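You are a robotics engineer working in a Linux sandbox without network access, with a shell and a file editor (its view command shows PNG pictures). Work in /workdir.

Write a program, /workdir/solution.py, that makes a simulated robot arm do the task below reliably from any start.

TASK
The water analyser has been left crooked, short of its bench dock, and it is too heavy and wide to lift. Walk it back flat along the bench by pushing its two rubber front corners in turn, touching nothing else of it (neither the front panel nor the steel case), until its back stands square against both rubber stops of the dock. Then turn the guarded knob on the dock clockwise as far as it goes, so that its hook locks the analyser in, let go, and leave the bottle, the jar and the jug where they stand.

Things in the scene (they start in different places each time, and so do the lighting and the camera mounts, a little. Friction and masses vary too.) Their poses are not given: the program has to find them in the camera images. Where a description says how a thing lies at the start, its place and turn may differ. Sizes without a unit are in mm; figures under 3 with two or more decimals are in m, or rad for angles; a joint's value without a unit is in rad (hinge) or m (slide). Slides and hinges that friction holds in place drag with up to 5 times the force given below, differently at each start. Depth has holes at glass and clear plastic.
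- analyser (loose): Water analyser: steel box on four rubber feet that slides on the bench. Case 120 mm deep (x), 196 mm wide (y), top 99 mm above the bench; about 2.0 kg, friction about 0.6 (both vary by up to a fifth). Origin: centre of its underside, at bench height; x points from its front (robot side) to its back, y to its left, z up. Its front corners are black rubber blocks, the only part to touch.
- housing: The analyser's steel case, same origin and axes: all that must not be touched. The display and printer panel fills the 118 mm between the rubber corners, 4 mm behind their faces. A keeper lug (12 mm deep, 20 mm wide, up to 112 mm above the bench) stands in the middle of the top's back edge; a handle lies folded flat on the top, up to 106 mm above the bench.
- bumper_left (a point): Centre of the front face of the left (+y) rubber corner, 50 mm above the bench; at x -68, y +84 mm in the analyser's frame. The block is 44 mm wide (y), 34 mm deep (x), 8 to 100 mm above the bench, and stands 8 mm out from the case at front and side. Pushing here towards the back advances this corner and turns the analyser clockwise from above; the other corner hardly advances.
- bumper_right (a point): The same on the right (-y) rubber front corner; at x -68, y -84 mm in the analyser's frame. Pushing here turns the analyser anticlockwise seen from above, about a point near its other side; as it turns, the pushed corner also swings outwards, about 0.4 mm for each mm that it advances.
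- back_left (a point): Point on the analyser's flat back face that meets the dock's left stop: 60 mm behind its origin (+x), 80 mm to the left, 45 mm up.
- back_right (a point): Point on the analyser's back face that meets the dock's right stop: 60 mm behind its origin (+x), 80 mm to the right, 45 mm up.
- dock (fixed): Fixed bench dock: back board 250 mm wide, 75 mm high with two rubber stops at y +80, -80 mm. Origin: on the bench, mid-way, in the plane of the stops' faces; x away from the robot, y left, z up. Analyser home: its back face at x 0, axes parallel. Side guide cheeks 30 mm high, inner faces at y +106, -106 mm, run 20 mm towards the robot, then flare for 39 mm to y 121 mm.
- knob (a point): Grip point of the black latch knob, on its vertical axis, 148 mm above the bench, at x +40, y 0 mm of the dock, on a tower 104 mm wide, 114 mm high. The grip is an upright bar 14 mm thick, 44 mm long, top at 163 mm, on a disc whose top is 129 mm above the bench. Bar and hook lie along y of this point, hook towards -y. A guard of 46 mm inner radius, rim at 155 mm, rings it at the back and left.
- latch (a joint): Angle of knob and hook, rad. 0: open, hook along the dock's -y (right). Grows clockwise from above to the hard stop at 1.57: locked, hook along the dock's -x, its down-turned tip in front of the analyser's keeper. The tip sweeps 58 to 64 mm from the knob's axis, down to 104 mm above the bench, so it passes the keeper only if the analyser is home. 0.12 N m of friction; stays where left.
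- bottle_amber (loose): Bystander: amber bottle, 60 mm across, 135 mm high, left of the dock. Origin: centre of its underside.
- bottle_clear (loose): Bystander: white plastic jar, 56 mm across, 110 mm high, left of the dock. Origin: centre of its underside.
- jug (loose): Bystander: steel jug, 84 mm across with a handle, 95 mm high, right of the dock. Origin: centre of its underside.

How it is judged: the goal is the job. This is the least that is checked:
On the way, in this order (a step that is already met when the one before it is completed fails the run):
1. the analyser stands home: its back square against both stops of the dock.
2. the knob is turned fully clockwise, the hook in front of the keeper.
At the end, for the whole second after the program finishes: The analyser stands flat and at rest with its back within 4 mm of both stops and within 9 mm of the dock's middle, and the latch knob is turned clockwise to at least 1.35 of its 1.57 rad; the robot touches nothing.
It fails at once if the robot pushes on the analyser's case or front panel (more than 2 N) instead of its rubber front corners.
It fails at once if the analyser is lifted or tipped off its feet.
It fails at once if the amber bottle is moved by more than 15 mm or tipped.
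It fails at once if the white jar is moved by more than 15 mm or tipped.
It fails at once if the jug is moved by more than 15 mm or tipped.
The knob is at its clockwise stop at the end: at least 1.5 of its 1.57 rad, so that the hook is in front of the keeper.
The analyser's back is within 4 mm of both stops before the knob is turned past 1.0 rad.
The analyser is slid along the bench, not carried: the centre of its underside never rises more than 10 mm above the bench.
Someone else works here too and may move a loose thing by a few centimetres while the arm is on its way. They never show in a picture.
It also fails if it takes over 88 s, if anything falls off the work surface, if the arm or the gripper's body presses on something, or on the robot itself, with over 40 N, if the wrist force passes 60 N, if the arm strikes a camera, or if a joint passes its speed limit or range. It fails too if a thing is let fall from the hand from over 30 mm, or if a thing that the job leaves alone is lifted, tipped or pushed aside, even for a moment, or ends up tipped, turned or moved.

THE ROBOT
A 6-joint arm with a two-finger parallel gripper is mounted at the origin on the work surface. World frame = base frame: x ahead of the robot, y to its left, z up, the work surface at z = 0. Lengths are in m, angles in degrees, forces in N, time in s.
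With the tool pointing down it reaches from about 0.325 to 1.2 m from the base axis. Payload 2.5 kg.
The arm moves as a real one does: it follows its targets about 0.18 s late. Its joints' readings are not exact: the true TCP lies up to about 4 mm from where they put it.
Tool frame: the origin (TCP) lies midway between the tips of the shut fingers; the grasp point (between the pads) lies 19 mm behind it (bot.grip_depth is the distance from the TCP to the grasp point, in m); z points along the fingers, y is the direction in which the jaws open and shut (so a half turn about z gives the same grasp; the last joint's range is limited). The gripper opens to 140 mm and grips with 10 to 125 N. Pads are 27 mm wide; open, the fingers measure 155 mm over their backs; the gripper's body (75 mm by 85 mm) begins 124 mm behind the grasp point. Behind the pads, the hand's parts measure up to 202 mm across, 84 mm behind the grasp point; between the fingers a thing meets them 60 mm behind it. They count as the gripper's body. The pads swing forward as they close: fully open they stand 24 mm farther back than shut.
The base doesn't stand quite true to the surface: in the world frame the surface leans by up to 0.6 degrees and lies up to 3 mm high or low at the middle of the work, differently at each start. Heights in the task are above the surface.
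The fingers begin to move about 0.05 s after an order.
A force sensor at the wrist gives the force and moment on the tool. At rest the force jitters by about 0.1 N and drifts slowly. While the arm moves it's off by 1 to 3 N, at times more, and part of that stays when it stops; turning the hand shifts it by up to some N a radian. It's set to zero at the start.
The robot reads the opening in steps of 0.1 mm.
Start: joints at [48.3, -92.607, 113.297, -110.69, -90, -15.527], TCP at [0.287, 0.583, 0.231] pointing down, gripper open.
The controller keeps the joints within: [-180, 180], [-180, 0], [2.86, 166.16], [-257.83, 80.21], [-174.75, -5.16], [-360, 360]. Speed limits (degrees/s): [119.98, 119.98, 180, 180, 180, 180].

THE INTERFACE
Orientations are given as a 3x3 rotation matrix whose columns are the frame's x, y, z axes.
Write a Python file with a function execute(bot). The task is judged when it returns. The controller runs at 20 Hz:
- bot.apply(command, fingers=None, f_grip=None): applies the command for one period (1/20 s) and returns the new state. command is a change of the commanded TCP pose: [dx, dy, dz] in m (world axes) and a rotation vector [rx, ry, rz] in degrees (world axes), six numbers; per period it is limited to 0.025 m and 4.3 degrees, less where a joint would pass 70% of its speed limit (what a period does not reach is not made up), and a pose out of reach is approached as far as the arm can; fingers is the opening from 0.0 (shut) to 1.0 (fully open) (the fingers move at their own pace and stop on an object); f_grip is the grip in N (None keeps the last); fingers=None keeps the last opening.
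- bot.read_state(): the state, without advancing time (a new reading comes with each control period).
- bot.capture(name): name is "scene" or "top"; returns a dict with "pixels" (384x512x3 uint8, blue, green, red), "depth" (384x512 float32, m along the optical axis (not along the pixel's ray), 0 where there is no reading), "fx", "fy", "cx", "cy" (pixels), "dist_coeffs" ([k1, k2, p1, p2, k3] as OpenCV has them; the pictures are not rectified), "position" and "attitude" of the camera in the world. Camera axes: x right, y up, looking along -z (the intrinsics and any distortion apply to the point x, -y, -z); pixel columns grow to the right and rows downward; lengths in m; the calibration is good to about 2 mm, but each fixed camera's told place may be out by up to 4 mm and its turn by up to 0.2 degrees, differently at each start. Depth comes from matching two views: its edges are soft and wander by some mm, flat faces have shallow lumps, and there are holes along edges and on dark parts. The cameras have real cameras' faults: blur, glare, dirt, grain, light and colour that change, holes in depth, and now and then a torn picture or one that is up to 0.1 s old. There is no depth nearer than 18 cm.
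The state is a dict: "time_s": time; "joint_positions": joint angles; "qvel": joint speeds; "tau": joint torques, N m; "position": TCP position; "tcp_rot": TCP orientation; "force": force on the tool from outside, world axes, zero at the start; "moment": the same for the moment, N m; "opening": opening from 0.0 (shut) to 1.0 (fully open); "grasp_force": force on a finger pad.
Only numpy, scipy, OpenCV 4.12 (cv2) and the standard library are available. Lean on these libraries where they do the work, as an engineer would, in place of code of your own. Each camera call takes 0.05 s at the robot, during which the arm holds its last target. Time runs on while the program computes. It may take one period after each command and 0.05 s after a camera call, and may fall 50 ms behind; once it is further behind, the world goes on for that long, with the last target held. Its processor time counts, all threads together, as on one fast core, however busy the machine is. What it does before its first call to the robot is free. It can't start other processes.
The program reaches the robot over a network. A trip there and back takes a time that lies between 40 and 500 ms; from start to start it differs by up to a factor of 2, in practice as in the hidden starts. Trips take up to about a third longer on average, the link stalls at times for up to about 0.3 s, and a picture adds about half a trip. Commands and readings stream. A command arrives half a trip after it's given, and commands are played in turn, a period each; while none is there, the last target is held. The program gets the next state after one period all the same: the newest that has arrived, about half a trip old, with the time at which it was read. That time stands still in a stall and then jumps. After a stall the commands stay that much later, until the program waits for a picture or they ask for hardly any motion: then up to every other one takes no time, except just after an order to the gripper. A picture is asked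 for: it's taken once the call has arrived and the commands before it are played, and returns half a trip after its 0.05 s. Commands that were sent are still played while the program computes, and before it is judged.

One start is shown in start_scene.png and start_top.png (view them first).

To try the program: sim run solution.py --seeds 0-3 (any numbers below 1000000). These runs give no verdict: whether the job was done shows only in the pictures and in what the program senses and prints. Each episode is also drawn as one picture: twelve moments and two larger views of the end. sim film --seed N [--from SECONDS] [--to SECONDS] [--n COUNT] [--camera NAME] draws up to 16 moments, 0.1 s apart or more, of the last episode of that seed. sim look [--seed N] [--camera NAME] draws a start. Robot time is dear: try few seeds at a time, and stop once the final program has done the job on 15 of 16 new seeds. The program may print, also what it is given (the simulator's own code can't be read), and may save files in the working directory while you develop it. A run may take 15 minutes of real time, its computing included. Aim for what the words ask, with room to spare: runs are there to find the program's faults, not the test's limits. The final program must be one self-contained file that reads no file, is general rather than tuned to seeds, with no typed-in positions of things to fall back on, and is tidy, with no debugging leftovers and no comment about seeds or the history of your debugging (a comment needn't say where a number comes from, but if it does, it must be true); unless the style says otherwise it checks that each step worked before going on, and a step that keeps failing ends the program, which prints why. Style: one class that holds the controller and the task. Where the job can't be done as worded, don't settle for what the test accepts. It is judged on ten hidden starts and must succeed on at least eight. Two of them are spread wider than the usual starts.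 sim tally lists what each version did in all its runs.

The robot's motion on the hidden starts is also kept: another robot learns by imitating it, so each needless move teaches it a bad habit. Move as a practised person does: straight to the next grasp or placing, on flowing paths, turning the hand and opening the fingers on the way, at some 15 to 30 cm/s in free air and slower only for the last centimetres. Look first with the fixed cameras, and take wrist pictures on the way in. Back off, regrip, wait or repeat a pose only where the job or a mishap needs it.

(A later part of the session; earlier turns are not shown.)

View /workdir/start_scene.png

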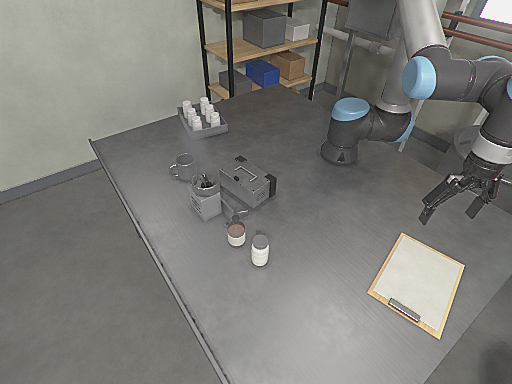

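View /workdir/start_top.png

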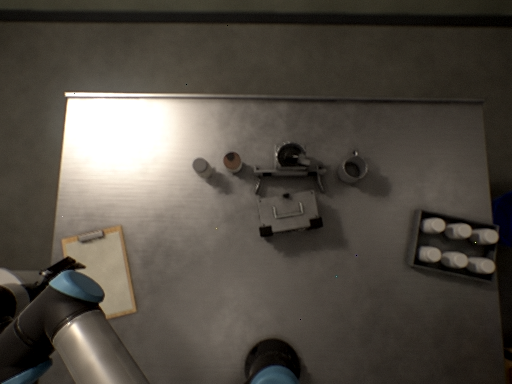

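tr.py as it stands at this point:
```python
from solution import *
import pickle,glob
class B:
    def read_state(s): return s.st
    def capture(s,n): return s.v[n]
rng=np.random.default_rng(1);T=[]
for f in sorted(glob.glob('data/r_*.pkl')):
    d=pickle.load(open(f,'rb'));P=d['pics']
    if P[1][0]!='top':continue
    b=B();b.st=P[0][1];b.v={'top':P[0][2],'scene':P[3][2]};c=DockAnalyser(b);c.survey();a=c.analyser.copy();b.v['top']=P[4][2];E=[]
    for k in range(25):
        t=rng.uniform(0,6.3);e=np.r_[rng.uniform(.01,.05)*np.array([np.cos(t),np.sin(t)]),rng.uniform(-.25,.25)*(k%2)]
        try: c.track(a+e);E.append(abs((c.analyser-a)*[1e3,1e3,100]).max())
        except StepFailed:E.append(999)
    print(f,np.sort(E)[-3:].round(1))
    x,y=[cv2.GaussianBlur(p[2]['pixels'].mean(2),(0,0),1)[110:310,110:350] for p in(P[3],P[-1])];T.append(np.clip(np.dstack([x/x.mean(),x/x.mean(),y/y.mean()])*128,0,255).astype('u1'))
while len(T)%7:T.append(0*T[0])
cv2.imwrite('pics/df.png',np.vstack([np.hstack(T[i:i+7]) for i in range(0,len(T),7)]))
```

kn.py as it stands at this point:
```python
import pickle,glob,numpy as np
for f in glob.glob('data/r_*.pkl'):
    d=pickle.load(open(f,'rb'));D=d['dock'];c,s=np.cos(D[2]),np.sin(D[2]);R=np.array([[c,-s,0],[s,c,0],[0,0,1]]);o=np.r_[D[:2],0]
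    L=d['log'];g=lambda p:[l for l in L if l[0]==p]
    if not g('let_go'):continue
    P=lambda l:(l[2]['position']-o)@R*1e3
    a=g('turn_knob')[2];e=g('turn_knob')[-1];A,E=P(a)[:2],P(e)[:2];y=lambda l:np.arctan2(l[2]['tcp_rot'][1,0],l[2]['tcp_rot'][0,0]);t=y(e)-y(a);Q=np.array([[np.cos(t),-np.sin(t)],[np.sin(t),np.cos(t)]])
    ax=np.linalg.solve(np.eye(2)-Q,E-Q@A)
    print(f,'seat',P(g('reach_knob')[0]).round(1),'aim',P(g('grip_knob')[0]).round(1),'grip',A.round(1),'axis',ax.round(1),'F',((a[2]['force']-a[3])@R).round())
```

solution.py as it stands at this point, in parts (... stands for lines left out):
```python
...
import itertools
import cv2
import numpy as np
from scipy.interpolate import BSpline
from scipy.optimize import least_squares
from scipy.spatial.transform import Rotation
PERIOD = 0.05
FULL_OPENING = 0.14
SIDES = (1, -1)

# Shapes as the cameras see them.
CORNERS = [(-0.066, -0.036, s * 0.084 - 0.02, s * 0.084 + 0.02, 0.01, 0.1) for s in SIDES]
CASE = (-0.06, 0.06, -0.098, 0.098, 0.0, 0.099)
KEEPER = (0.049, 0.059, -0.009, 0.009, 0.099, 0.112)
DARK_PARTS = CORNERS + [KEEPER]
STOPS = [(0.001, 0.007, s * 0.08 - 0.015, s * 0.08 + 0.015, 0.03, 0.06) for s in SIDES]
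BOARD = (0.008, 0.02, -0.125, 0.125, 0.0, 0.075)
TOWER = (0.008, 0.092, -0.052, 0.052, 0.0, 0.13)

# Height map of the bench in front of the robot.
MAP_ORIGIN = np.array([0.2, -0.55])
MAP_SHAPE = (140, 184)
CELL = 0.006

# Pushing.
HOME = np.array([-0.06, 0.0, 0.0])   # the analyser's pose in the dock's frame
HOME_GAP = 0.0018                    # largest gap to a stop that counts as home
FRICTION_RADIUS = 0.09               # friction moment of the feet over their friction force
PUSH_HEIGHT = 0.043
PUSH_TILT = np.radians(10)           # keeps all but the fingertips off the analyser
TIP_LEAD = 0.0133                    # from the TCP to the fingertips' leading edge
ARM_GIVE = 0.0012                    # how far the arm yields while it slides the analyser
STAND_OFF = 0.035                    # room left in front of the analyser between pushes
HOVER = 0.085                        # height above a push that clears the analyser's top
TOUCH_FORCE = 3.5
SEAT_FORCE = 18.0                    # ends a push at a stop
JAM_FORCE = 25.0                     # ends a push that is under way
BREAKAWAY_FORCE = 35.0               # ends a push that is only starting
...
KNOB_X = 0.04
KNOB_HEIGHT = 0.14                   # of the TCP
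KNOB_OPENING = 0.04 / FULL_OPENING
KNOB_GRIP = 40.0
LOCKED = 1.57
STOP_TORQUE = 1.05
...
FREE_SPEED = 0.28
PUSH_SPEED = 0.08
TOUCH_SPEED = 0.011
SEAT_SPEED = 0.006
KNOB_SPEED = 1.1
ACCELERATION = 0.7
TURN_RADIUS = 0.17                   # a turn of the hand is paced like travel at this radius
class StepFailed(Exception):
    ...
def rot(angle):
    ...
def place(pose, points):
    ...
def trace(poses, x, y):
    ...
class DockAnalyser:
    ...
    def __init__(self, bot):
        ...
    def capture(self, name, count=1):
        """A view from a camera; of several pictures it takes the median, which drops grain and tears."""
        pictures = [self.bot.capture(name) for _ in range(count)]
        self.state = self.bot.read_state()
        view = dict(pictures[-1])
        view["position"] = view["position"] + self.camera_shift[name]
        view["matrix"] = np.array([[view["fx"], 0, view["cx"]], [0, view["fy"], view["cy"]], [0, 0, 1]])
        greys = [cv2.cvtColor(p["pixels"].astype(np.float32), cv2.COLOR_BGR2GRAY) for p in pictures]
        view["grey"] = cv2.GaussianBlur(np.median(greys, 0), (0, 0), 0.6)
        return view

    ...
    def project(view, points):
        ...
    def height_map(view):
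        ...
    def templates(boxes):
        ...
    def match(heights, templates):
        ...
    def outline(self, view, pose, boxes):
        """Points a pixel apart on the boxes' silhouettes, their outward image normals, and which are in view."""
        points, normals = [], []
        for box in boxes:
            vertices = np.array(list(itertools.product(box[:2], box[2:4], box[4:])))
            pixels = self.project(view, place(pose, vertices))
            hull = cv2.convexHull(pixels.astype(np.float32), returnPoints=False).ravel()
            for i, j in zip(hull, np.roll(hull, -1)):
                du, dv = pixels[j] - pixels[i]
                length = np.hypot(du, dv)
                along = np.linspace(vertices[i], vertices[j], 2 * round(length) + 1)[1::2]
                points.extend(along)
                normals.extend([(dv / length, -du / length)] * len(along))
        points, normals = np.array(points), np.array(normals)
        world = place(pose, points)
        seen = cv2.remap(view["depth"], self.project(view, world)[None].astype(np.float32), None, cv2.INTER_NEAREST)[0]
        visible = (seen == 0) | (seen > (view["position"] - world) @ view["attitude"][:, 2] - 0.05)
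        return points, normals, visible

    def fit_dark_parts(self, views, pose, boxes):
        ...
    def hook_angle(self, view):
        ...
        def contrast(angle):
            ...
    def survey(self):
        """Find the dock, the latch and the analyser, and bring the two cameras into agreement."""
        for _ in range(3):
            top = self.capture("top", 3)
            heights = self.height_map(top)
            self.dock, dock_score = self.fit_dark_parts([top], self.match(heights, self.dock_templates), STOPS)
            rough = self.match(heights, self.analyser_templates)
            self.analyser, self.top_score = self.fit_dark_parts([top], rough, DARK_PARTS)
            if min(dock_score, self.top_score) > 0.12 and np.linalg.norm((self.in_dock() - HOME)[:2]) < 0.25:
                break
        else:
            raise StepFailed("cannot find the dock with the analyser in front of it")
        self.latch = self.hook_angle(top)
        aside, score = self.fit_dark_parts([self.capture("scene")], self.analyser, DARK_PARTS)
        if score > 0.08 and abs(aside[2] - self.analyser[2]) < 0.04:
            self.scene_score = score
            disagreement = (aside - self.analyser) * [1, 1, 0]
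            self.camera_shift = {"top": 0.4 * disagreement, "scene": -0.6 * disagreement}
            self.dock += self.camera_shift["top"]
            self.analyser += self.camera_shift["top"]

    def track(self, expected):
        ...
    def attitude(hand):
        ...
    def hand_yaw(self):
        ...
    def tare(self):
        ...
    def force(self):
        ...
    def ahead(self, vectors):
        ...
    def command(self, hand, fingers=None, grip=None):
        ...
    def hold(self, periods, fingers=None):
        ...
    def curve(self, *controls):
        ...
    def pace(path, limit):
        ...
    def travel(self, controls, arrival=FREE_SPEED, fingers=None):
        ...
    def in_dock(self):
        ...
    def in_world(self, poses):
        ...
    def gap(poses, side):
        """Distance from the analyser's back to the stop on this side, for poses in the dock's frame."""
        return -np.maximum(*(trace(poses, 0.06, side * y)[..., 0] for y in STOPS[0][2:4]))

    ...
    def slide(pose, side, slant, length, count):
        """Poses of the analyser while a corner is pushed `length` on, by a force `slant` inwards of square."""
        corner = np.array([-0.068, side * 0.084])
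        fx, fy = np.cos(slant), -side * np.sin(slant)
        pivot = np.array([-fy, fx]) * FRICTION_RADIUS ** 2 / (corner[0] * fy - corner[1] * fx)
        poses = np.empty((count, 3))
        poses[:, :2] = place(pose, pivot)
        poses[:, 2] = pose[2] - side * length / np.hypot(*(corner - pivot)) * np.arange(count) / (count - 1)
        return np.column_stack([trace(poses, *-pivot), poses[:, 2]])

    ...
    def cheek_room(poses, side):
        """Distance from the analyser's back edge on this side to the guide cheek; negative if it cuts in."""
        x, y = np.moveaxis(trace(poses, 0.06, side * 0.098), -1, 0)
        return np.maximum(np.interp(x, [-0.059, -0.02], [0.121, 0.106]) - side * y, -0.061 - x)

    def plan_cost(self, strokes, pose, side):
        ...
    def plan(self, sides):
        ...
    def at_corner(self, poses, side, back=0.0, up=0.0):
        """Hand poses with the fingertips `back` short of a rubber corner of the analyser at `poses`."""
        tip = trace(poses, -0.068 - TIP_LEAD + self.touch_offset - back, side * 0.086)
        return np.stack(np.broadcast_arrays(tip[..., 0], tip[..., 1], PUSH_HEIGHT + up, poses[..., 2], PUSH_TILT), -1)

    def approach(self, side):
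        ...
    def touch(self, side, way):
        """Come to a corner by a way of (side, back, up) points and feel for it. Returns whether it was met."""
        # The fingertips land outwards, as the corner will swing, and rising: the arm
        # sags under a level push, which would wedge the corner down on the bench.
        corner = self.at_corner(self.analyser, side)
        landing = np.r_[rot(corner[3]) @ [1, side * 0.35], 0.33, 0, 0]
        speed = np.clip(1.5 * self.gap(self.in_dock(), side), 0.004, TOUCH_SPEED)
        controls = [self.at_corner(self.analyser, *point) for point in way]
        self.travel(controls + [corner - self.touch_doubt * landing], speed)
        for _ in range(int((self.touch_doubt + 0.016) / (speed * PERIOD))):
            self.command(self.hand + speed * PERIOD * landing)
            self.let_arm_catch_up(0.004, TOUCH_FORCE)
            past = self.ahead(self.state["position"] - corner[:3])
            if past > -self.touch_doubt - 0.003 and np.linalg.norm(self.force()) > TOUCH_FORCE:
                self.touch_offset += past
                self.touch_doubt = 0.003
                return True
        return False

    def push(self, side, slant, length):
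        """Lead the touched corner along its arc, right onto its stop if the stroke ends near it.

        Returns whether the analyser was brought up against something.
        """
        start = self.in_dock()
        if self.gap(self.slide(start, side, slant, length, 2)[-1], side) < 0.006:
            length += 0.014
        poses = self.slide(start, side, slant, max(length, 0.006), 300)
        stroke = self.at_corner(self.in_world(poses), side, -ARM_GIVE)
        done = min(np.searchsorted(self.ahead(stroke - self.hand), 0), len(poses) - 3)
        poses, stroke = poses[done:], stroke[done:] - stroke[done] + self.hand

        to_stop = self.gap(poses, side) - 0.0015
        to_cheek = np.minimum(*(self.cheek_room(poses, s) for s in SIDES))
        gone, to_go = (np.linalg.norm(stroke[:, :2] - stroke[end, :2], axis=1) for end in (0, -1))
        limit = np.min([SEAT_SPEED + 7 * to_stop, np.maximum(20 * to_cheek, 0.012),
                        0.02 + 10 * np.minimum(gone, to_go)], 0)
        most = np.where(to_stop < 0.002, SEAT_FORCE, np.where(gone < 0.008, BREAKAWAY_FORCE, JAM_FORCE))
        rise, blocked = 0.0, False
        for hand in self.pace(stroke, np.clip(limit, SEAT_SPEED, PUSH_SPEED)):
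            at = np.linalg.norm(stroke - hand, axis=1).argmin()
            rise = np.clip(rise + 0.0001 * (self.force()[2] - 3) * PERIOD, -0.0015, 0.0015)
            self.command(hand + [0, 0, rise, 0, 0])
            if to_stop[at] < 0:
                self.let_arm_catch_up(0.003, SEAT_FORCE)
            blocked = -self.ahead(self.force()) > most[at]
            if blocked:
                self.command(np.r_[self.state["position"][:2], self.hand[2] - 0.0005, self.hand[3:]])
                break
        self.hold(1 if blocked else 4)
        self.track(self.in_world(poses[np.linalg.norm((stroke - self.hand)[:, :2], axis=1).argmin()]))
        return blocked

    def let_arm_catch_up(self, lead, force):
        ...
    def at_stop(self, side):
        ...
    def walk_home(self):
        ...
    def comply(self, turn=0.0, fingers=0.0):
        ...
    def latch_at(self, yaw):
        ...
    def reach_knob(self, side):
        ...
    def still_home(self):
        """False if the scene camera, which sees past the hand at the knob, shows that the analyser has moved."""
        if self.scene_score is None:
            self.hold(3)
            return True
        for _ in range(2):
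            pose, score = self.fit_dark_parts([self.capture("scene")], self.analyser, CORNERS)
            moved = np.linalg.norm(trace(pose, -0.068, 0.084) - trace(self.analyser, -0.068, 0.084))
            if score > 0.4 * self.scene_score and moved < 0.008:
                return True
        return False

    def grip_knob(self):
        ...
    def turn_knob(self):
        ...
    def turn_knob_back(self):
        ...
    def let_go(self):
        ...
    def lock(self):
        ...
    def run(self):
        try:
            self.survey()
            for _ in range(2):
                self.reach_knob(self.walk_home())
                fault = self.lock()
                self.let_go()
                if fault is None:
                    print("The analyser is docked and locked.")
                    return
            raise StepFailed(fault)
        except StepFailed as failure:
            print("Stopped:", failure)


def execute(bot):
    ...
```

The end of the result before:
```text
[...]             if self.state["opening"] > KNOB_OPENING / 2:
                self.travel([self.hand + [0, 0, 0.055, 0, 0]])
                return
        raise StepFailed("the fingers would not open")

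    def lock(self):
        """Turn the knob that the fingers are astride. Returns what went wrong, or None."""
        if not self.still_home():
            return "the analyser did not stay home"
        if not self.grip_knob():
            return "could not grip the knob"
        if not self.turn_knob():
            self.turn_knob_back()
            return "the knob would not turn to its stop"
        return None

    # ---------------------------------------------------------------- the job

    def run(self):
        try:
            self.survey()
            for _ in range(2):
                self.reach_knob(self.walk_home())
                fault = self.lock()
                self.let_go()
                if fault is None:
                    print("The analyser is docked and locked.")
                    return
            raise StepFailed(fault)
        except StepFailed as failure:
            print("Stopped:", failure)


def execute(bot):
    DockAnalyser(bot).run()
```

```bash
cd /workdir; python3 - <<'E'
s=open('solution.py').read()
def rep(a,b,n=1):
    global s
    assert s.count(a)==n,a; s=s.replace(a,b)
rep("HOME = np.array","CORNER_X, CORNER_Y = -0.068, 0.084   # middle of the left rubber corner's face\nCHEEK = ([-0.059, -0.02], [0.121, 0.106])   # x and y of the ends of the left cheek's flare\nHOME = np.array")
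rep("np.array([-0.068, side * 0.084])","np.array([CORNER_X, side * CORNER_Y])")
rep("-0.068 - TIP_LEAD + self.touch_offset - back, side * 0.086","CORNER_X - TIP_LEAD + self.touch_offset - back, side * PUSH_Y")
rep("PUSH_HEIGHT = 0.043","PUSH_Y = CORNER_Y + 0.002            # a little outboard, away from the panel\nPUSH_HEIGHT = 0.043")
rep(", -0.068, 0.084)",", CORNER_X, CORNER_Y)",2)
rep("trace(poses, 0.06, side * y)","trace(poses, CASE[1], side * y)")
rep("trace(poses, 0.06, side * 0.098)","trace(poses, CASE[1], side * CASE[3])")
rep("np.interp(x, [-0.059, -0.02], [0.121, 0.106]) - side * y, -0.061 - x","np.interp(x, *CHEEK) - side * y, CHEEK[0][0] - 0.002 - x")
rep("            if past > -self.touch_doubt - 0.003 and np.linalg.norm(self.force()) > TOUCH_FORCE:","            felt = np.linalg.norm(self.force()) > TOUCH_FORCE and -self.ahead(self.force()) > TOUCH_FORCE / 2\n            if felt and past > -self.touch_doubt - 0.003:")
rep("            rise = np.clip(","            # The height is trimmed so that the fingertips neither pin the corner down nor lift it.\n            rise = np.clip(")
rep("0.0001 * (self.force()[2] - 3)","0.00013 * (self.force()[2] - 3)")
rep('''print("The analyser is docked and locked.")''','''left, right = (1000 * self.gap(self.in_dock(), s) for s in SIDES)
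                    print(f"Docked and locked: gaps to the stops {left:.1f} and {right:.1f} mm, "
                          f"{1000 * self.in_dock()[1]:.1f} mm off the middle, knob against its stop.")''')
open('solution.py','w').write(s)
E
cat solution.py tail.py > dev.py; cat >> dev.py <<'E'
_s=DockAnalyser.survey
def _sv(s): _s(s); s.analyser=s.analyser+[.025,-.025,-.15]
DockAnalyser.survey=_sv
_k=DockAnalyser.turn_knob; _n=[]
def _tk(s):
    r=_k(s); _n.append(1); return r and len(_n)>1
DockAnalyser.turn_knob=_tk
E
sim run dev.py --seeds 28
```

```text
seed 28: ran (42.95 s, 0.69 s of it while the program computed)
  peaks (forces smoothed over 0.04 s; joint_speed as a share of its limit): {'wrist_N': 36.47, 'joint_speed': 0.36}
  printed:
     0.83 survey dock [663.6  31.2  -7.7] rel [-117.4  -25.6    6.6] shift [ 1.   0.7 -0. ] [0.41, 0.47, 0.21] latch 0.04 cpu 0.20
     0.83 plan [-1.     0.479  0.046] cpu 0.06
     4.64 track rel [-145.2   -4.3   15. ] err [-24.7  24.8   8.3] gaps [104.0, 62.8] [0.14, 0.08, 0.31, 0.47] cpu 0.19
     4.64 plan [1.    0.161 0.072] cpu 0.11
     9.22 track rel [-107.9   -6.6   -4.9] err [-2.2  1.2  0.6] gaps [40.0, 53.6] [0.43] cpu 0.02
     9.22 push False touch 1.2 F [-9.4  3.1  3.7] start 7 minFz -4
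     9.22 plan [-1.     0.089  0.055] cpu 0.02
    13.21 track rel [-77.5  -1.5  10.8] err [2.2 0.8 0. ] gaps [30.8, 0.8] [0.38] cpu 0.02
    13.21 push True touch 1.8 F [-13.5  -0.4   9.9] start 9 minFz -4
    13.21 plan [ 1.    -0.03   0.035] cpu 0.01
    17.70 track rel [-59.3  -0.3  -1. ] err [ 0.  -1.1 -1.2] gaps [-2.4, 0.5] [0.4] cpu 0.01
    17.70 push True touch 1.7 F [-11.6  -1.2   7.9] start 6 minFz -4
    17.70 plan [-1.     0.015  0.002] cpu 0.00
    21.08 track rel [-62.3  -0.5  -0.2] err [-1.7  0.   0.7] gaps [1.9, 2.5] [0.33] cpu 0.02
    21.08 push True touch 0.9 F [-12.8   3.7  10. ] start 9 minFz 1
    23.76 still_home True [0.2] [-0.8  0.3  0. ]
    26.92 turn_knob False
    28.87 lock the knob would not turn to its stop latch 0.254 off [1.  4.1]
    29.67 plan [-1.     0.111  0.001] cpu 0.01
    31.60 track rel [-60.6  -0.   -0.1] err [0.2 0.5 0.1] gaps [0.4, 0.7] [0.37] cpu 0.02
    31.60 plan [-1.     0.104  0.001] cpu 0.01
    34.80 track rel [-61.7  -1.   -0.1] err [-1.4 -0.8 -0.1] gaps [1.5, 1.9] [0.29, 0.23, 0.22] cpu 0.16
    34.80 push True touch 1.7 F [-6.6  2.3  4.3] start 22 minFz 1
    37.64 still_home True [0.2] [ 0.   0.6 -0.1]
    40.44 lock None latch 1.580 off [ 4.8 -0.8]
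    Docked and locked: gaps to the stops -0.0 and 0.4 mm, -1.0 mm off the middle, knob against its stop.
    tag 0.42986 {'approach': 3, 'touch': 14, 'push': 35, 'reach_knob': 13, 'grip_knob': 23, 'turn_knob': 24, 'let_go': 8}
seed 28 drawn, picture: /workdir/pics/film_32_28.png
1 run
```

```bash
cd /workdir; cat > oc.py <<'E'
from solution import *
import pickle,glob
class B:
    def read_state(s): return s.st
    def capture(s,n): return s.v
T=[];E=[]
for f in sorted(glob.glob('data/r_*.pkl')):
    d=pickle.load(open(f,'rb'));P=d['pics']
    if not any(e[0]=='still_home' for e in d['ev']):continue
    b=B();b.st=P[0][1];c=DockAnalyser(b);c.camera_shift=d['shift'];c.dock=d['dock']
    for e,n,a in d['ev']:
        c.analyser=a
        if e!='push' or c.in_dock()[0]<-.064 or P[n-1][0]!='top':continue
        b.v=P[n-1][2];out=[]
        for k in(1,5,9):
            v=c.capture('top');v['depth']=cv2.erode(np.where(v['depth']>0,v['depth'],9).astype('f4'),np.ones((k,k)))
            c.analyser,s=c.fit_dark_parts([v],a,DARK_PARTS);out+=[*[c.gap(c.in_dock(),q)*1e3 for q in SIDES],s*10]
        print(f,np.round(out,1))
        u,w=c.project(v,np.r_[a[:2],.1][None])[0].astype(int);im=cv2.resize(v['pixels'][w-30:w+35,u-45:u+45],None,fx=4,fy=4,interpolation=2)
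        p,_,vis=c.outline(v,a,DARK_PARTS)
        for q,z in zip(c.project(v,place(a,p)),vis): cv2.circle(im,tuple(((q-[u-45,w-30]+.5)*4).astype(int)),0,(0,255,0) if z else(0,0,255))
        cv2.putText(im,f[7:14],(3,15),0,.5,(0,255,255));T.append(im)
while len(T)%5:T.append(0*T[0])
cv2.imwrite('pics/oc.png',np.vstack([np.hstack(T[i:i+5]) for i in range(0,len(T),5)]))
E
python3 oc.py; python3 kn.py | cut -c1-20,40-
```

View /workdir/pics/oc.png

```text
data/r_0.39655.pkl [0.9 1.8 3.6 0.8 2.4 2.6 1.9 2.5 2.2]
data/r_0.40717.pkl [-0.1 -0.   1.9 -0.   0.   1.8  0.3  0.   1.3]
data/r_0.40811.pkl [0.1 3.3 4.6 0.6 3.4 3.3 0.5 3.3 2.8]
data/r_0.40811.pkl [-0.4  0.   3.6  0.9  0.9  2.5  0.9  0.9  2.3]
data/r_0.41491.pkl [-1.3 -0.1  3.1  0.2  0.6  2.9  0.2  0.6  2.7]
data/r_0.41548.pkl [-0.7 -0.   4.  -0.5 -0.2  2.7 -0.9  0.1  2.5]
data/r_0.41556.pkl [0.3 0.2 2.8 1.  0.6 2.1 0.9 0.8 2.1]
data/r_0.41645.pkl [-0.   0.4  5.1  0.7  0.8  3.7  1.3  1.4  3.2]
data/r_0.41837.pkl [-1.8  1.3  3.6 -0.9  1.5  3.3 -0.2  1.5  2.4]
data/r_0.42167.pkl [-0.8 -0.3  3.  -0.5  0.4  2.2 -0.6  0.6  1.8]
data/r_0.42970.pkl [0.  1.3 3.5 0.1 1.7 2.7 2.1 2.  2.4]
data/r_0.42986.pkl [-3.9 -1.   3.9 -0.3 -0.   3.  -0.2  0.   2.8]
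data/r_0.42986.pkl [-1.1 -0.5  3.3 -0.8 -0.3  2.8 -0.7  0.1  2.6]
data/r_0.43280.pkl [0.2 0.1 3.7 0.2 0.4 2.7 0.1 0.6 2.6]
data/r_0.44043.pkl [ 0.  -0.8  6.2  0.  -0.8  4.9  0.   0.9  4.6]
data/r_0.44574.pkl [1.7 0.1 3.8 1.4 0.4 3.2 1.7 0.8 2.9]
data/r_0.44799.pkl [-1.7 -0.3  3.7 -0.7  0.3  3.  -0.3  0.4  2.8]
data/r_0.44937.pkl [-0.5  1.1  3.4 -0.2  1.7  2.6  0.4  1.3  2.5]
data/r_0.41491.pkl s  42.8] aim [ 42.6   0.  141.4] grip [43.1 -0. ] axis [43.1 -0.5] F [ 3. -0.  1.]
data/r_0.44043.pkl s  43. ] aim [ 39.4   0.  141.4] grip [39.4  0. ] axis [39.5  1.7] F [-8.  2. 11.]
data/r_0.42970.pkl s  43.4] aim [ 41.2   0.  141.5] grip [40.4  0.3] axis [39.8 -3.8] F [-8.  2.  7.]
data/r_0.40811.pkl s  43.5] aim [ 42.7  -0.  141.3] grip [42.8  0. ] axis [42.4 -4.3] F [-4. -1.  6.]
data/r_0.41254.pkl s  43.6] aim [ 37.7  -0.  143.3] grip [37.8  0. ] axis [37.5 -5. ] F [-7.  1. 10.]
data/r_0.43280.pkl s  42.9] aim [4.210e+01 1.000e-01 1.413e+02] grip [42.3  0. ] axis [41.9 -1.3] F [-2.  1.  4.]
data/r_0.44937.pkl s  43.1] aim [ 41.4   0.  141.2] grip [41.1 -0. ] axis [40.9  0.2] F [-10.   1.  11.]
data/r_0.41837.pkl s  42.1] aim [ 42.2   0.  141.4] grip [42.1  0.1] axis [41.8 -0.4] F [-6.  2.  8.]
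data/r_0.39655.pkl s  43. ] aim [ 40.9  -0.  141.4] grip [41.7 -0. ] axis [41.7 -1.9] F [ 4. -0.  2.]
data/r_0.42167.pkl s  43.6] aim [ 39.2   0.  141.3] grip [39.2 -0. ] axis [38.8 -2.3] F [-9.  1. 10.]
data/r_0.42986.pkl s  42.4] aim [ 41.3  -0.  141.2] grip [42.5 -0.1] axis [42.4 -5.5] F [11. -0. -5.]
data/r_0.44574.pkl s  42.7] aim [ 41.7  -0.  141.3] grip [41.3  0. ] axis [41.1 -2. ] F [-10.  -0.  10.]
data/r_0.40717.pkl s  43.2] aim [ 43.4  -0.  141.5] grip [43.7 -0.1] axis [43.9  0.3] F [-1. -0.  3.]
data/r_0.44799.pkl s  42.1] aim [ 40.4  -0.  141.4] grip [42.3 -0.2] axis [42.5 -0.5] F [ 8. -1.  0.]
data/r_0.41556.pkl s  43.1] aim [ 40.9   0.  141.3] grip [42.  -0.2] axis [41.1 -7.1] F [ 9. -2. -1.]
data/r_0.42034.pkl s  42.9] aim [ 39.7  -0.  142.7] grip [40.2  0. ] axis [40.2  0.2] F [0. 1. 4.]
data/r_0.41645.pkl s  42. ] aim [ 38.8  -0.  141.4] grip [40.2 -0.2] axis [40.1 -3.3] F [10. -1. -4.]
data/r_0.41548.pkl s  43.6] aim [ 39.4   0.  141.2] grip [39.7 -0. ] axis [39.7 -1.3] F [-1.  1.  3.]
```

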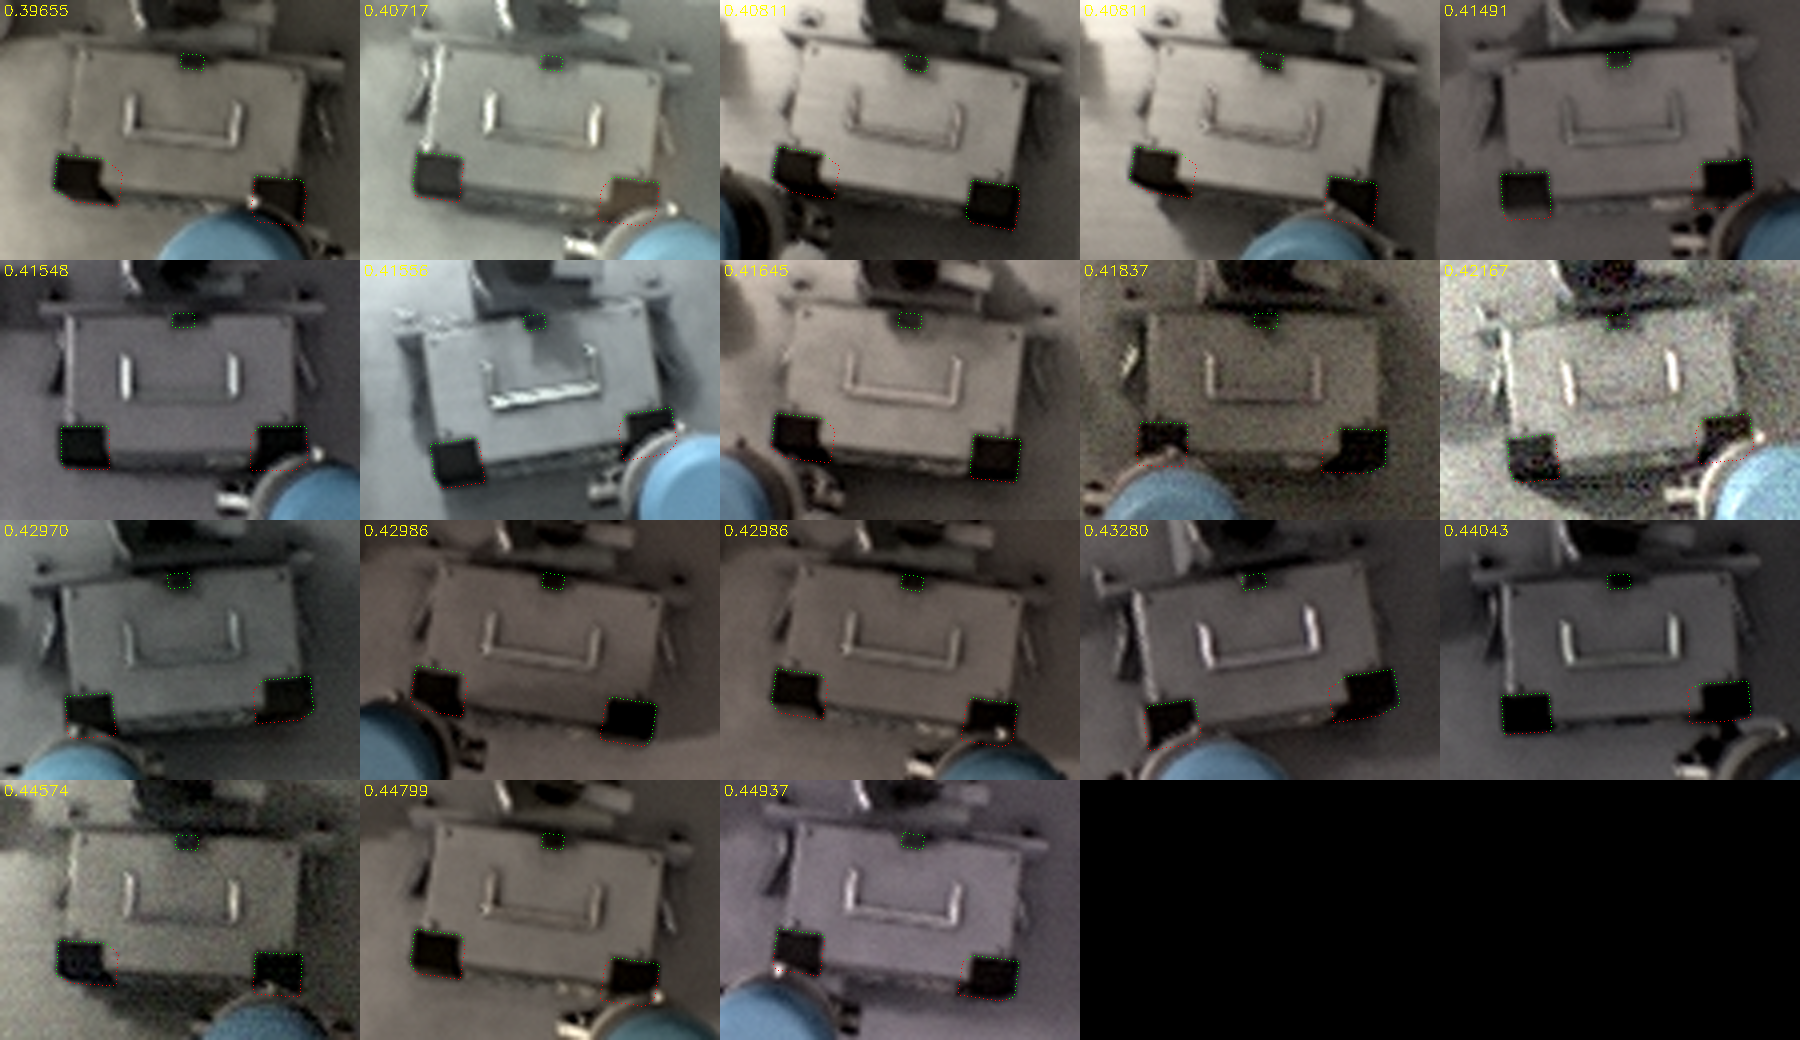

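```bash
cd /workdir; cp solution.py old.py; python3 - <<'E'
s=open('solution.py').read()
def rep(a,b,n=1):
    global s
    assert s.count(a)==n,a; s=s.replace(a,b)
rep("        return view\n",'''        view["nearest"] = cv2.erode(np.where(view["depth"] > 0, view["depth"], np.inf), np.ones((5, 5)))
        return view
''')
rep('''        seen = cv2.remap(view["depth"], self.project(view, world)[None].astype(np.float32), None, cv2.INTER_NEAREST)[0]
        visible = (seen == 0) | (seen > (view["position"] - world) @ view["attitude"][:, 2] - 0.05)
''','''        pixels = self.project(view, world)[None].astype(np.float32)
        nearest = cv2.remap(view["nearest"], pixels, None, cv2.INTER_NEAREST)[0]
        visible = nearest > (view["position"] - world) @ view["attitude"][:, 2] - 0.065
''')
rep("score > 0.08 and","score > 0.07 and")
rep("self.top_score) > 0.12","self.top_score) > 0.1")
open('solution.py','w').write(s)
E
cat > cmp.py <<'E'
import old,solution,pickle,glob,numpy as np
np.set_printoptions(suppress=True)
class B:
    def read_state(s): return s.st
    def capture(s,n): return s.v[n]
for f in sorted(glob.glob('data/r_*.pkl')):
    d=pickle.load(open(f,'rb'));P=d['pics']
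    if not any(e[0]=='still_home' for e in d['ev']):continue
    b=B();b.st=P[0][1];b.v={'top':P[0][2],'scene':P[3][2]};o=old.DockAnalyser(b);o.survey();c=solution.DockAnalyser(b);c.survey();out=[]
    for e,n,a in d['ev']:
        if e=='push' and P[n-1][0]=='top':
            b.v['top']=P[n-1][2];c.analyser,s=c.fit_dark_parts([c.capture('top')],a,solution.DARK_PARTS)
            if c.in_dock()[0]>-.064:out+=[*[c.gap(c.in_dock(),q)*1e3 for q in(1,-1)],s/c.top_score]
        if e=='still_home':b.v['scene']=P[n-1][2];h=c.still_home(),round(float(c.fit_dark_parts([c.capture('scene')],c.analyser,solution.CORNERS)[1]/c.scene_score),2)
    print(f[7:14],((c.dock-o.dock)*[1e3,1e3,57]).round(1),((c.analyser*0+c.camera_shift['top']-o.camera_shift['top'])*1e3).round(1),'%.2f %.2f'%(c.top_score,c.scene_score),np.round(out,1),h)
E
python3 cmp.py; python3 tr.py
```

```text
0.39655 [0.1 0.  0. ] [ 0.1  0.  -0. ] 0.32 0.15 [1.5 2.4 0.8] (True, 1.17)
0.40717 [0. 0. 0.] [0. 0. 0.] 0.16 0.25 [0.5 0.8 1.1] (True, 0.83)
0.40811 [0.  0.1 0. ] [0.  0.1 0. ] 0.35 0.21 [0.8 3.6 1.  1.1 1.2 0.8] (True, 0.88)
0.41491 [0.  0.1 0. ] [0.  0.1 0. ] 0.24 0.20 [0.7 1.3 1.2] (True, 0.99)
0.41548 [0.4 0.1 0. ] [0.4 0.1 0. ] 0.31 0.16 [1.5 2.2 1.1] (True, 0.89)
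0.41556 [0. 0. 0.] [0. 0. 0.] 0.25 0.15 [0.8 0.7 0.9] (True, 0.8)
0.41645 [0. 0. 0.] [0. 0. 0.] 0.49 0.11 [1.4 2.2 0.8] (True, 0.89)
0.41837 [ 0.1 -0.1  0. ] [ 0.1 -0.1  0. ] 0.44 0.08 [-1.   1.4  0.7] (True, 0.78)
0.42167 [-0.1 -0.2  0. ] [-0.1 -0.2  0. ] 0.26 0.23 [-1.1  1.9  1. ] (True, 0.89)
0.42970 [ 0.1 -0.1  0. ] [ 0.1 -0.1  0. ] 0.36 0.17 [0.  1.6 0.8] (True, 0.83)
0.42986 [ 0.1 -0.2  0. ] [ 0.1 -0.2 -0. ] 0.39 0.21 [2.1 2.3 0.8 1.3 1.9 0.7] (True, 1.0)
0.43280 [0.1 0.  0. ] [0.1 0.  0. ] 0.31 0.16 [1.5 1.7 0.9] (True, 0.97)
0.44043 [0.1 0.2 0. ] [0.1 0.2 0. ] 0.60 0.20 [-0.1 -0.2  0.9] (True, 0.9)
0.44574 [-0.2  0.   0. ] [-0.2  0.  -0. ] 0.36 0.29 [1.7 0.8 0.9] (True, 0.9)
0.44799 [0.1 0.  0. ] [0.1 0.  0. ] 0.38 0.25 [-0.2  1.1  0.8] (True, 0.88)
0.44937 [-0.2 -0.1  0. ] [-0.2 -0.1  0. ] 0.43 0.16 [0.2 1.4 0.6] (True, 1.02)
data/r_0.39655.pkl [0.4 0.4 0.4]
data/r_0.40717.pkl [0.4 0.4 0.4]
data/r_0.40811.pkl [0.3 0.3 0.4]
data/r_0.41254.pkl [0.5 0.5 0.6]
data/r_0.41491.pkl [0.3 0.3 0.3]
data/r_0.41548.pkl [0.3 0.3 0.3]
data/r_0.41556.pkl [0.1 0.2 0.2]
data/r_0.41645.pkl [0.2 0.2 0.4]
data/r_0.41837.pkl [0.9 0.9 1. ]
data/r_0.42034.pkl [0.6 0.7 0.7]
data/r_0.42167.pkl [0.5 0.5 0.5]
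data/r_0.42970.pkl [0.4 0.5 0.5]
data/r_0.42986.pkl [0.3 0.3 0.4]
data/r_0.43280.pkl [0.4 0.4 0.5]
data/r_0.44043.pkl [0.1 0.2 0.2]
data/r_0.44574.pkl [0.5 0.6 0.6]
data/r_0.44799.pkl [0.3 0.3 0.4]
data/r_0.44937.pkl [0.3 0.3 0.4]
```

```bash
cd /workdir; sed -i 's/STOPS = \[(0.001, 0.007,/STOPS = [(0.002, 0.008,/' solution.py; grep -n -e 'STOPS =' -e nearest solution.py; awk 'length>120' solution.py; sim run solution.py --seeds 1000-1007
```

```text
25:STOPS = [(0.002, 0.008, s * 0.08 - 0.015, s * 0.08 + 0.015, 0.03, 0.06) for s in SIDES]
122:        view["nearest"] = cv2.erode(np.where(view["depth"] > 0, view["depth"], np.inf), np.ones((5, 5)))
186:        nearest = cv2.remap(view["nearest"], pixels, None, cv2.INTER_NEAREST)[0]
187:        visible = nearest > (view["position"] - world) @ view["attitude"][:, 2] - 0.065
seed 1000: ran (23.57 s, 0.39 s of it while the program computed)
  peaks (forces smoothed over 0.04 s; joint_speed as a share of its limit): {'wrist_N': 33.54, 'joint_speed': 0.36}
  printed:
    Docked and locked: gaps to the stops 0.0 and 0.7 mm, -0.1 mm off the middle, knob against its stop.
seed 1001: ran (27.1 s, 0.41 s of it while the program computed)
  peaks (forces smoothed over 0.04 s; joint_speed as a share of its limit): {'wrist_N': 28.55, 'joint_speed': 0.36}
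  printed:
    Docked and locked: gaps to the stops 0.0 and 1.3 mm, 0.1 mm off the middle, knob against its stop.
seed 1002: ran (24.68 s, 0.6 s of it while the program computed)
  peaks (forces smoothed over 0.04 s; joint_speed as a share of its limit): {'wrist_N': 30.0, 'joint_speed': 0.35}
  printed:
    Docked and locked: gaps to the stops -0.2 and 0.0 mm, 0.2 mm off the middle, knob against its stop.
seed 1003: ran (19.97 s, 0.34 s of it while the program computed)
  peaks (forces smoothed over 0.04 s; joint_speed as a share of its limit): {'wrist_N': 32.01, 'joint_speed': 0.35}
  printed:
    Docked and locked: gaps to the stops 1.3 and 0.0 mm, 0.4 mm off the middle, knob against its stop.
seed 1004: ran (28.98 s, 0.34 s of it while the program computed)
  peaks (forces smoothed over 0.04 s; joint_speed as a share of its limit): {'wrist_N': 32.04, 'joint_speed': 0.36}
  printed:
    Docked and locked: gaps to the stops 0.4 and -1.7 mm, 0.3 mm off the middle, knob against its stop.
seed 1005: ran (21.98 s, 0.47 s of it while the program computed)
  peaks (forces smoothed over 0.04 s; joint_speed as a share of its limit): {'wrist_N': 30.37, 'joint_speed': 0.35}
  printed:
    Docked and locked: gaps to the stops -0.7 and -0.0 mm, -4.3 mm off the middle, knob against its stop.
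seed 1006: ran (24.67 s, 0.36 s of it while the program computed)
  peaks (forces smoothed over 0.04 s; joint_speed as a share of its limit): {'wrist_N': 32.15, 'joint_speed': 0.35}
  printed:
    Docked and locked: gaps to the stops -0.7 and -0.0 mm, 0.7 mm off the middle, knob against its stop.
seed 1007: ran (24.02 s, 0.72 s of it while the program computed)
  peaks (forces smoothed over 0.04 s; joint_speed as a share of its limit): {'wrist_N': 32.2, 'joint_speed': 0.36}
  printed:
    Docked and locked: gaps to the stops -1.4 and 0.4 mm, 0.1 mm off the middle, knob against its stop.
seed 1000 drawn, picture: /workdir/pics/film_40_1000.png
seed 1001 drawn, picture: /workdir/pics/film_40_1001.png
seed 1002 drawn, picture: /workdir/pics/film_40_1002.png
seed 1003 drawn, picture: /workdir/pics/film_40_1003.png
seed 1004 drawn, picture: /workdir/pics/film_40_1004.png
seed 1005 drawn, picture: /workdir/pics/film_40_1005.png
seed 1006 drawn, picture: /workdir/pics/film_40_1006.png
seed 1007 drawn, picture: /workdir/pics/film_40_1007.png
8 run
```

```bash
cd /workdir; sim run solution.py --seeds 1008-1015 | grep -v drawn; python3 -c "
import cv2,glob,numpy as np
T=[]
for s in range(1000,1016):
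    a=cv2.imread(glob.glob(f'pics/film_*_{s}.png')[0])[820:1060,790:1010];a=cv2.resize(a,None,fx=2.1,fy=2.1,interpolation=2);cv2.putText(a,str(s),(3,20),0,.7,(0,255,255),2);T.append(a)
cv2.imwrite('pics/ends.png',np.vstack([np.hstack(T[i:i+4]) for i in range(0,16,4)]))"; sim tally
```

View /workdir/pics/ends.png

```text
seed 1008: ran (23.08 s, 0.34 s of it while the program computed)
  peaks (forces smoothed over 0.04 s; joint_speed as a share of its limit): {'wrist_N': 32.72, 'joint_speed': 0.35}
  printed:
    Docked and locked: gaps to the stops -0.2 and 0.0 mm, 1.0 mm off the middle, knob against its stop.
seed 1009: ran (23.52 s, 0.37 s of it while the program computed)
  peaks (forces smoothed over 0.04 s; joint_speed as a share of its limit): {'wrist_N': 44.55, 'joint_speed': 0.35}
  printed:
    Docked and locked: gaps to the stops -0.3 and 0.0 mm, 0.7 mm off the middle, knob against its stop.
seed 1010: ran (19.04 s, 0.35 s of it while the program computed)
  peaks (forces smoothed over 0.04 s; joint_speed as a share of its limit): {'wrist_N': 29.29, 'joint_speed': 0.37}
  printed:
    Docked and locked: gaps to the stops 1.6 and 0.0 mm, 0.4 mm off the middle, knob against its stop.
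seed 1011: ran (25.0 s, 0.45 s of it while the program computed)
  peaks (forces smoothed over 0.04 s; joint_speed as a share of its limit): {'wrist_N': 30.18, 'joint_speed': 0.4}
  printed:
    Docked and locked: gaps to the stops 0.0 and -0.2 mm, 0.2 mm off the middle, knob against its stop.
seed 1012: ran (23.86 s, 0.39 s of it while the program computed)
  peaks (forces smoothed over 0.04 s; joint_speed as a share of its limit): {'wrist_N': 36.0, 'joint_speed': 0.35}
  printed:
    Docked and locked: gaps to the stops -0.5 and 0.0 mm, 0.4 mm off the middle, knob against its stop.
seed 1013: ran (23.93 s, 0.37 s of it while the program computed)
  peaks (forces smoothed over 0.04 s; joint_speed as a share of its limit): {'wrist_N': 38.78, 'joint_speed': 0.38}
  printed:
    Docked and locked: gaps to the stops 0.0 and 0.2 mm, 0.5 mm off the middle, knob against its stop.
seed 1014: ran (22.95 s, 0.39 s of it while the program computed)
  peaks (forces smoothed over 0.04 s; joint_speed as a share of its limit): {'wrist_N': 37.36, 'joint_speed': 0.38}
  printed:
    Docked and locked: gaps to the stops -0.0 and 0.5 mm, 1.1 mm off the middle, knob against its stop.
seed 1015: ran (23.87 s, 0.43 s of it while the program computed)
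  peaks (forces smoothed over 0.04 s; joint_speed as a share of its limit): {'wrist_N': 33.41, 'joint_speed': 0.43}
  printed:
    Docked and locked: gaps to the stops -0.9 and -0.4 mm, -0.1 mm off the middle, knob against its stop.
8 run
version 1, grab.py: 8 runs, on seeds 0-7; peak wrist force 0 N, highest fall 0 mm, largest shift of a thing to be left alone 0 mm
version 2, dev.py: 1 runs, on seeds 4; peak wrist force 42 N, highest fall 0 mm, largest shift of a thing to be left alone 0 mm
version 3, dev.py: 1 runs, on seeds 4; peak wrist force 42 N, highest fall 0 mm, largest shift of a thing to be left alone 0 mm
version 4, dev.py: 3 runs, on seeds 0-2; peak wrist force 56 N, highest fall 0 mm, largest shift of a thing to be left alone 0 mm
version 5, dev.py: 5 runs, on seeds 1,3,7-9; peak wrist force 62 N, highest fall 0 mm, largest shift of a thing to be left alone 0 mm
version 6, dev.py: 6 runs, on seeds 3,10-14; peak wrist force 40 N, highest fall 0 mm, largest shift of a thing to be left alone 0 mm
version 7, dev.py: 7 runs, on seeds 12-13,15-16,22,35,52; peak wrist force 37 N, highest fall 0 mm, largest shift of a thing to be left alone 0 mm
version 8, dev.py: 1 runs, on seeds 28; peak wrist force 36 N, highest fall 0 mm, largest shift of a thing to be left alone 0 mm
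version 9, solution.py as it stands: 16 runs, on seeds 1000-1015; peak wrist force 44 N, highest fall 0 mm, largest shift of a thing to be left alone 0 mm
```

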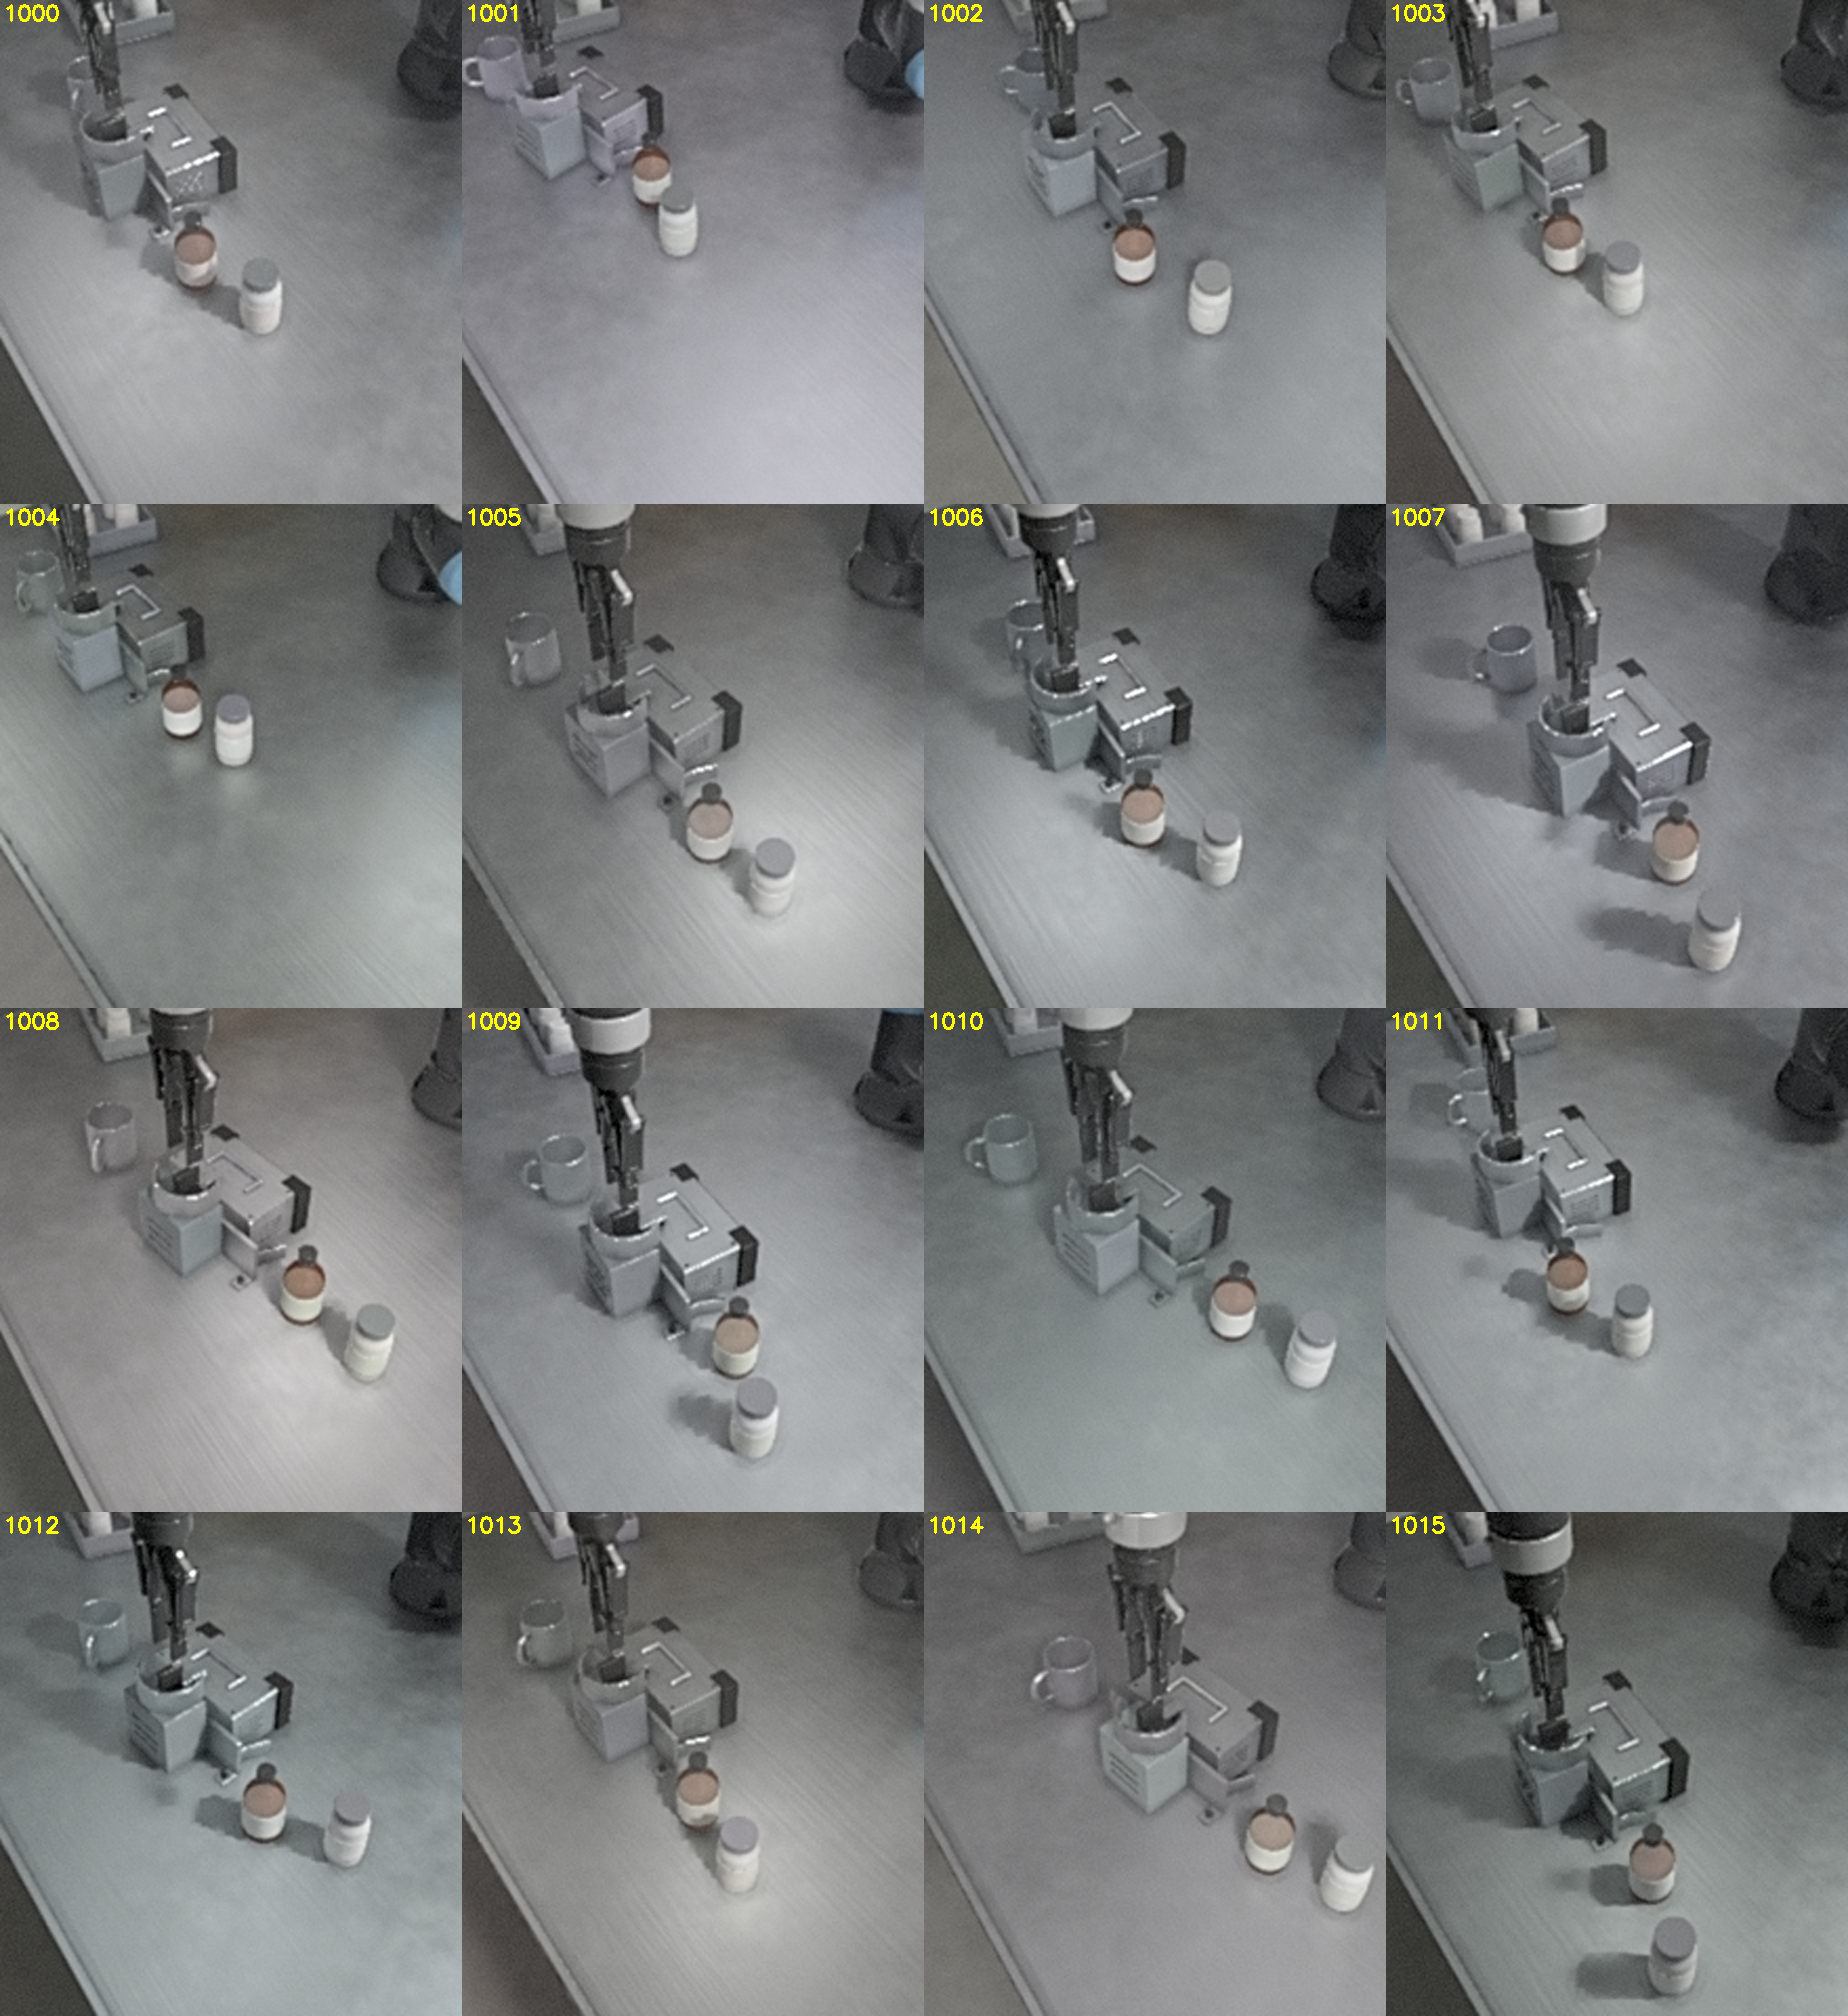

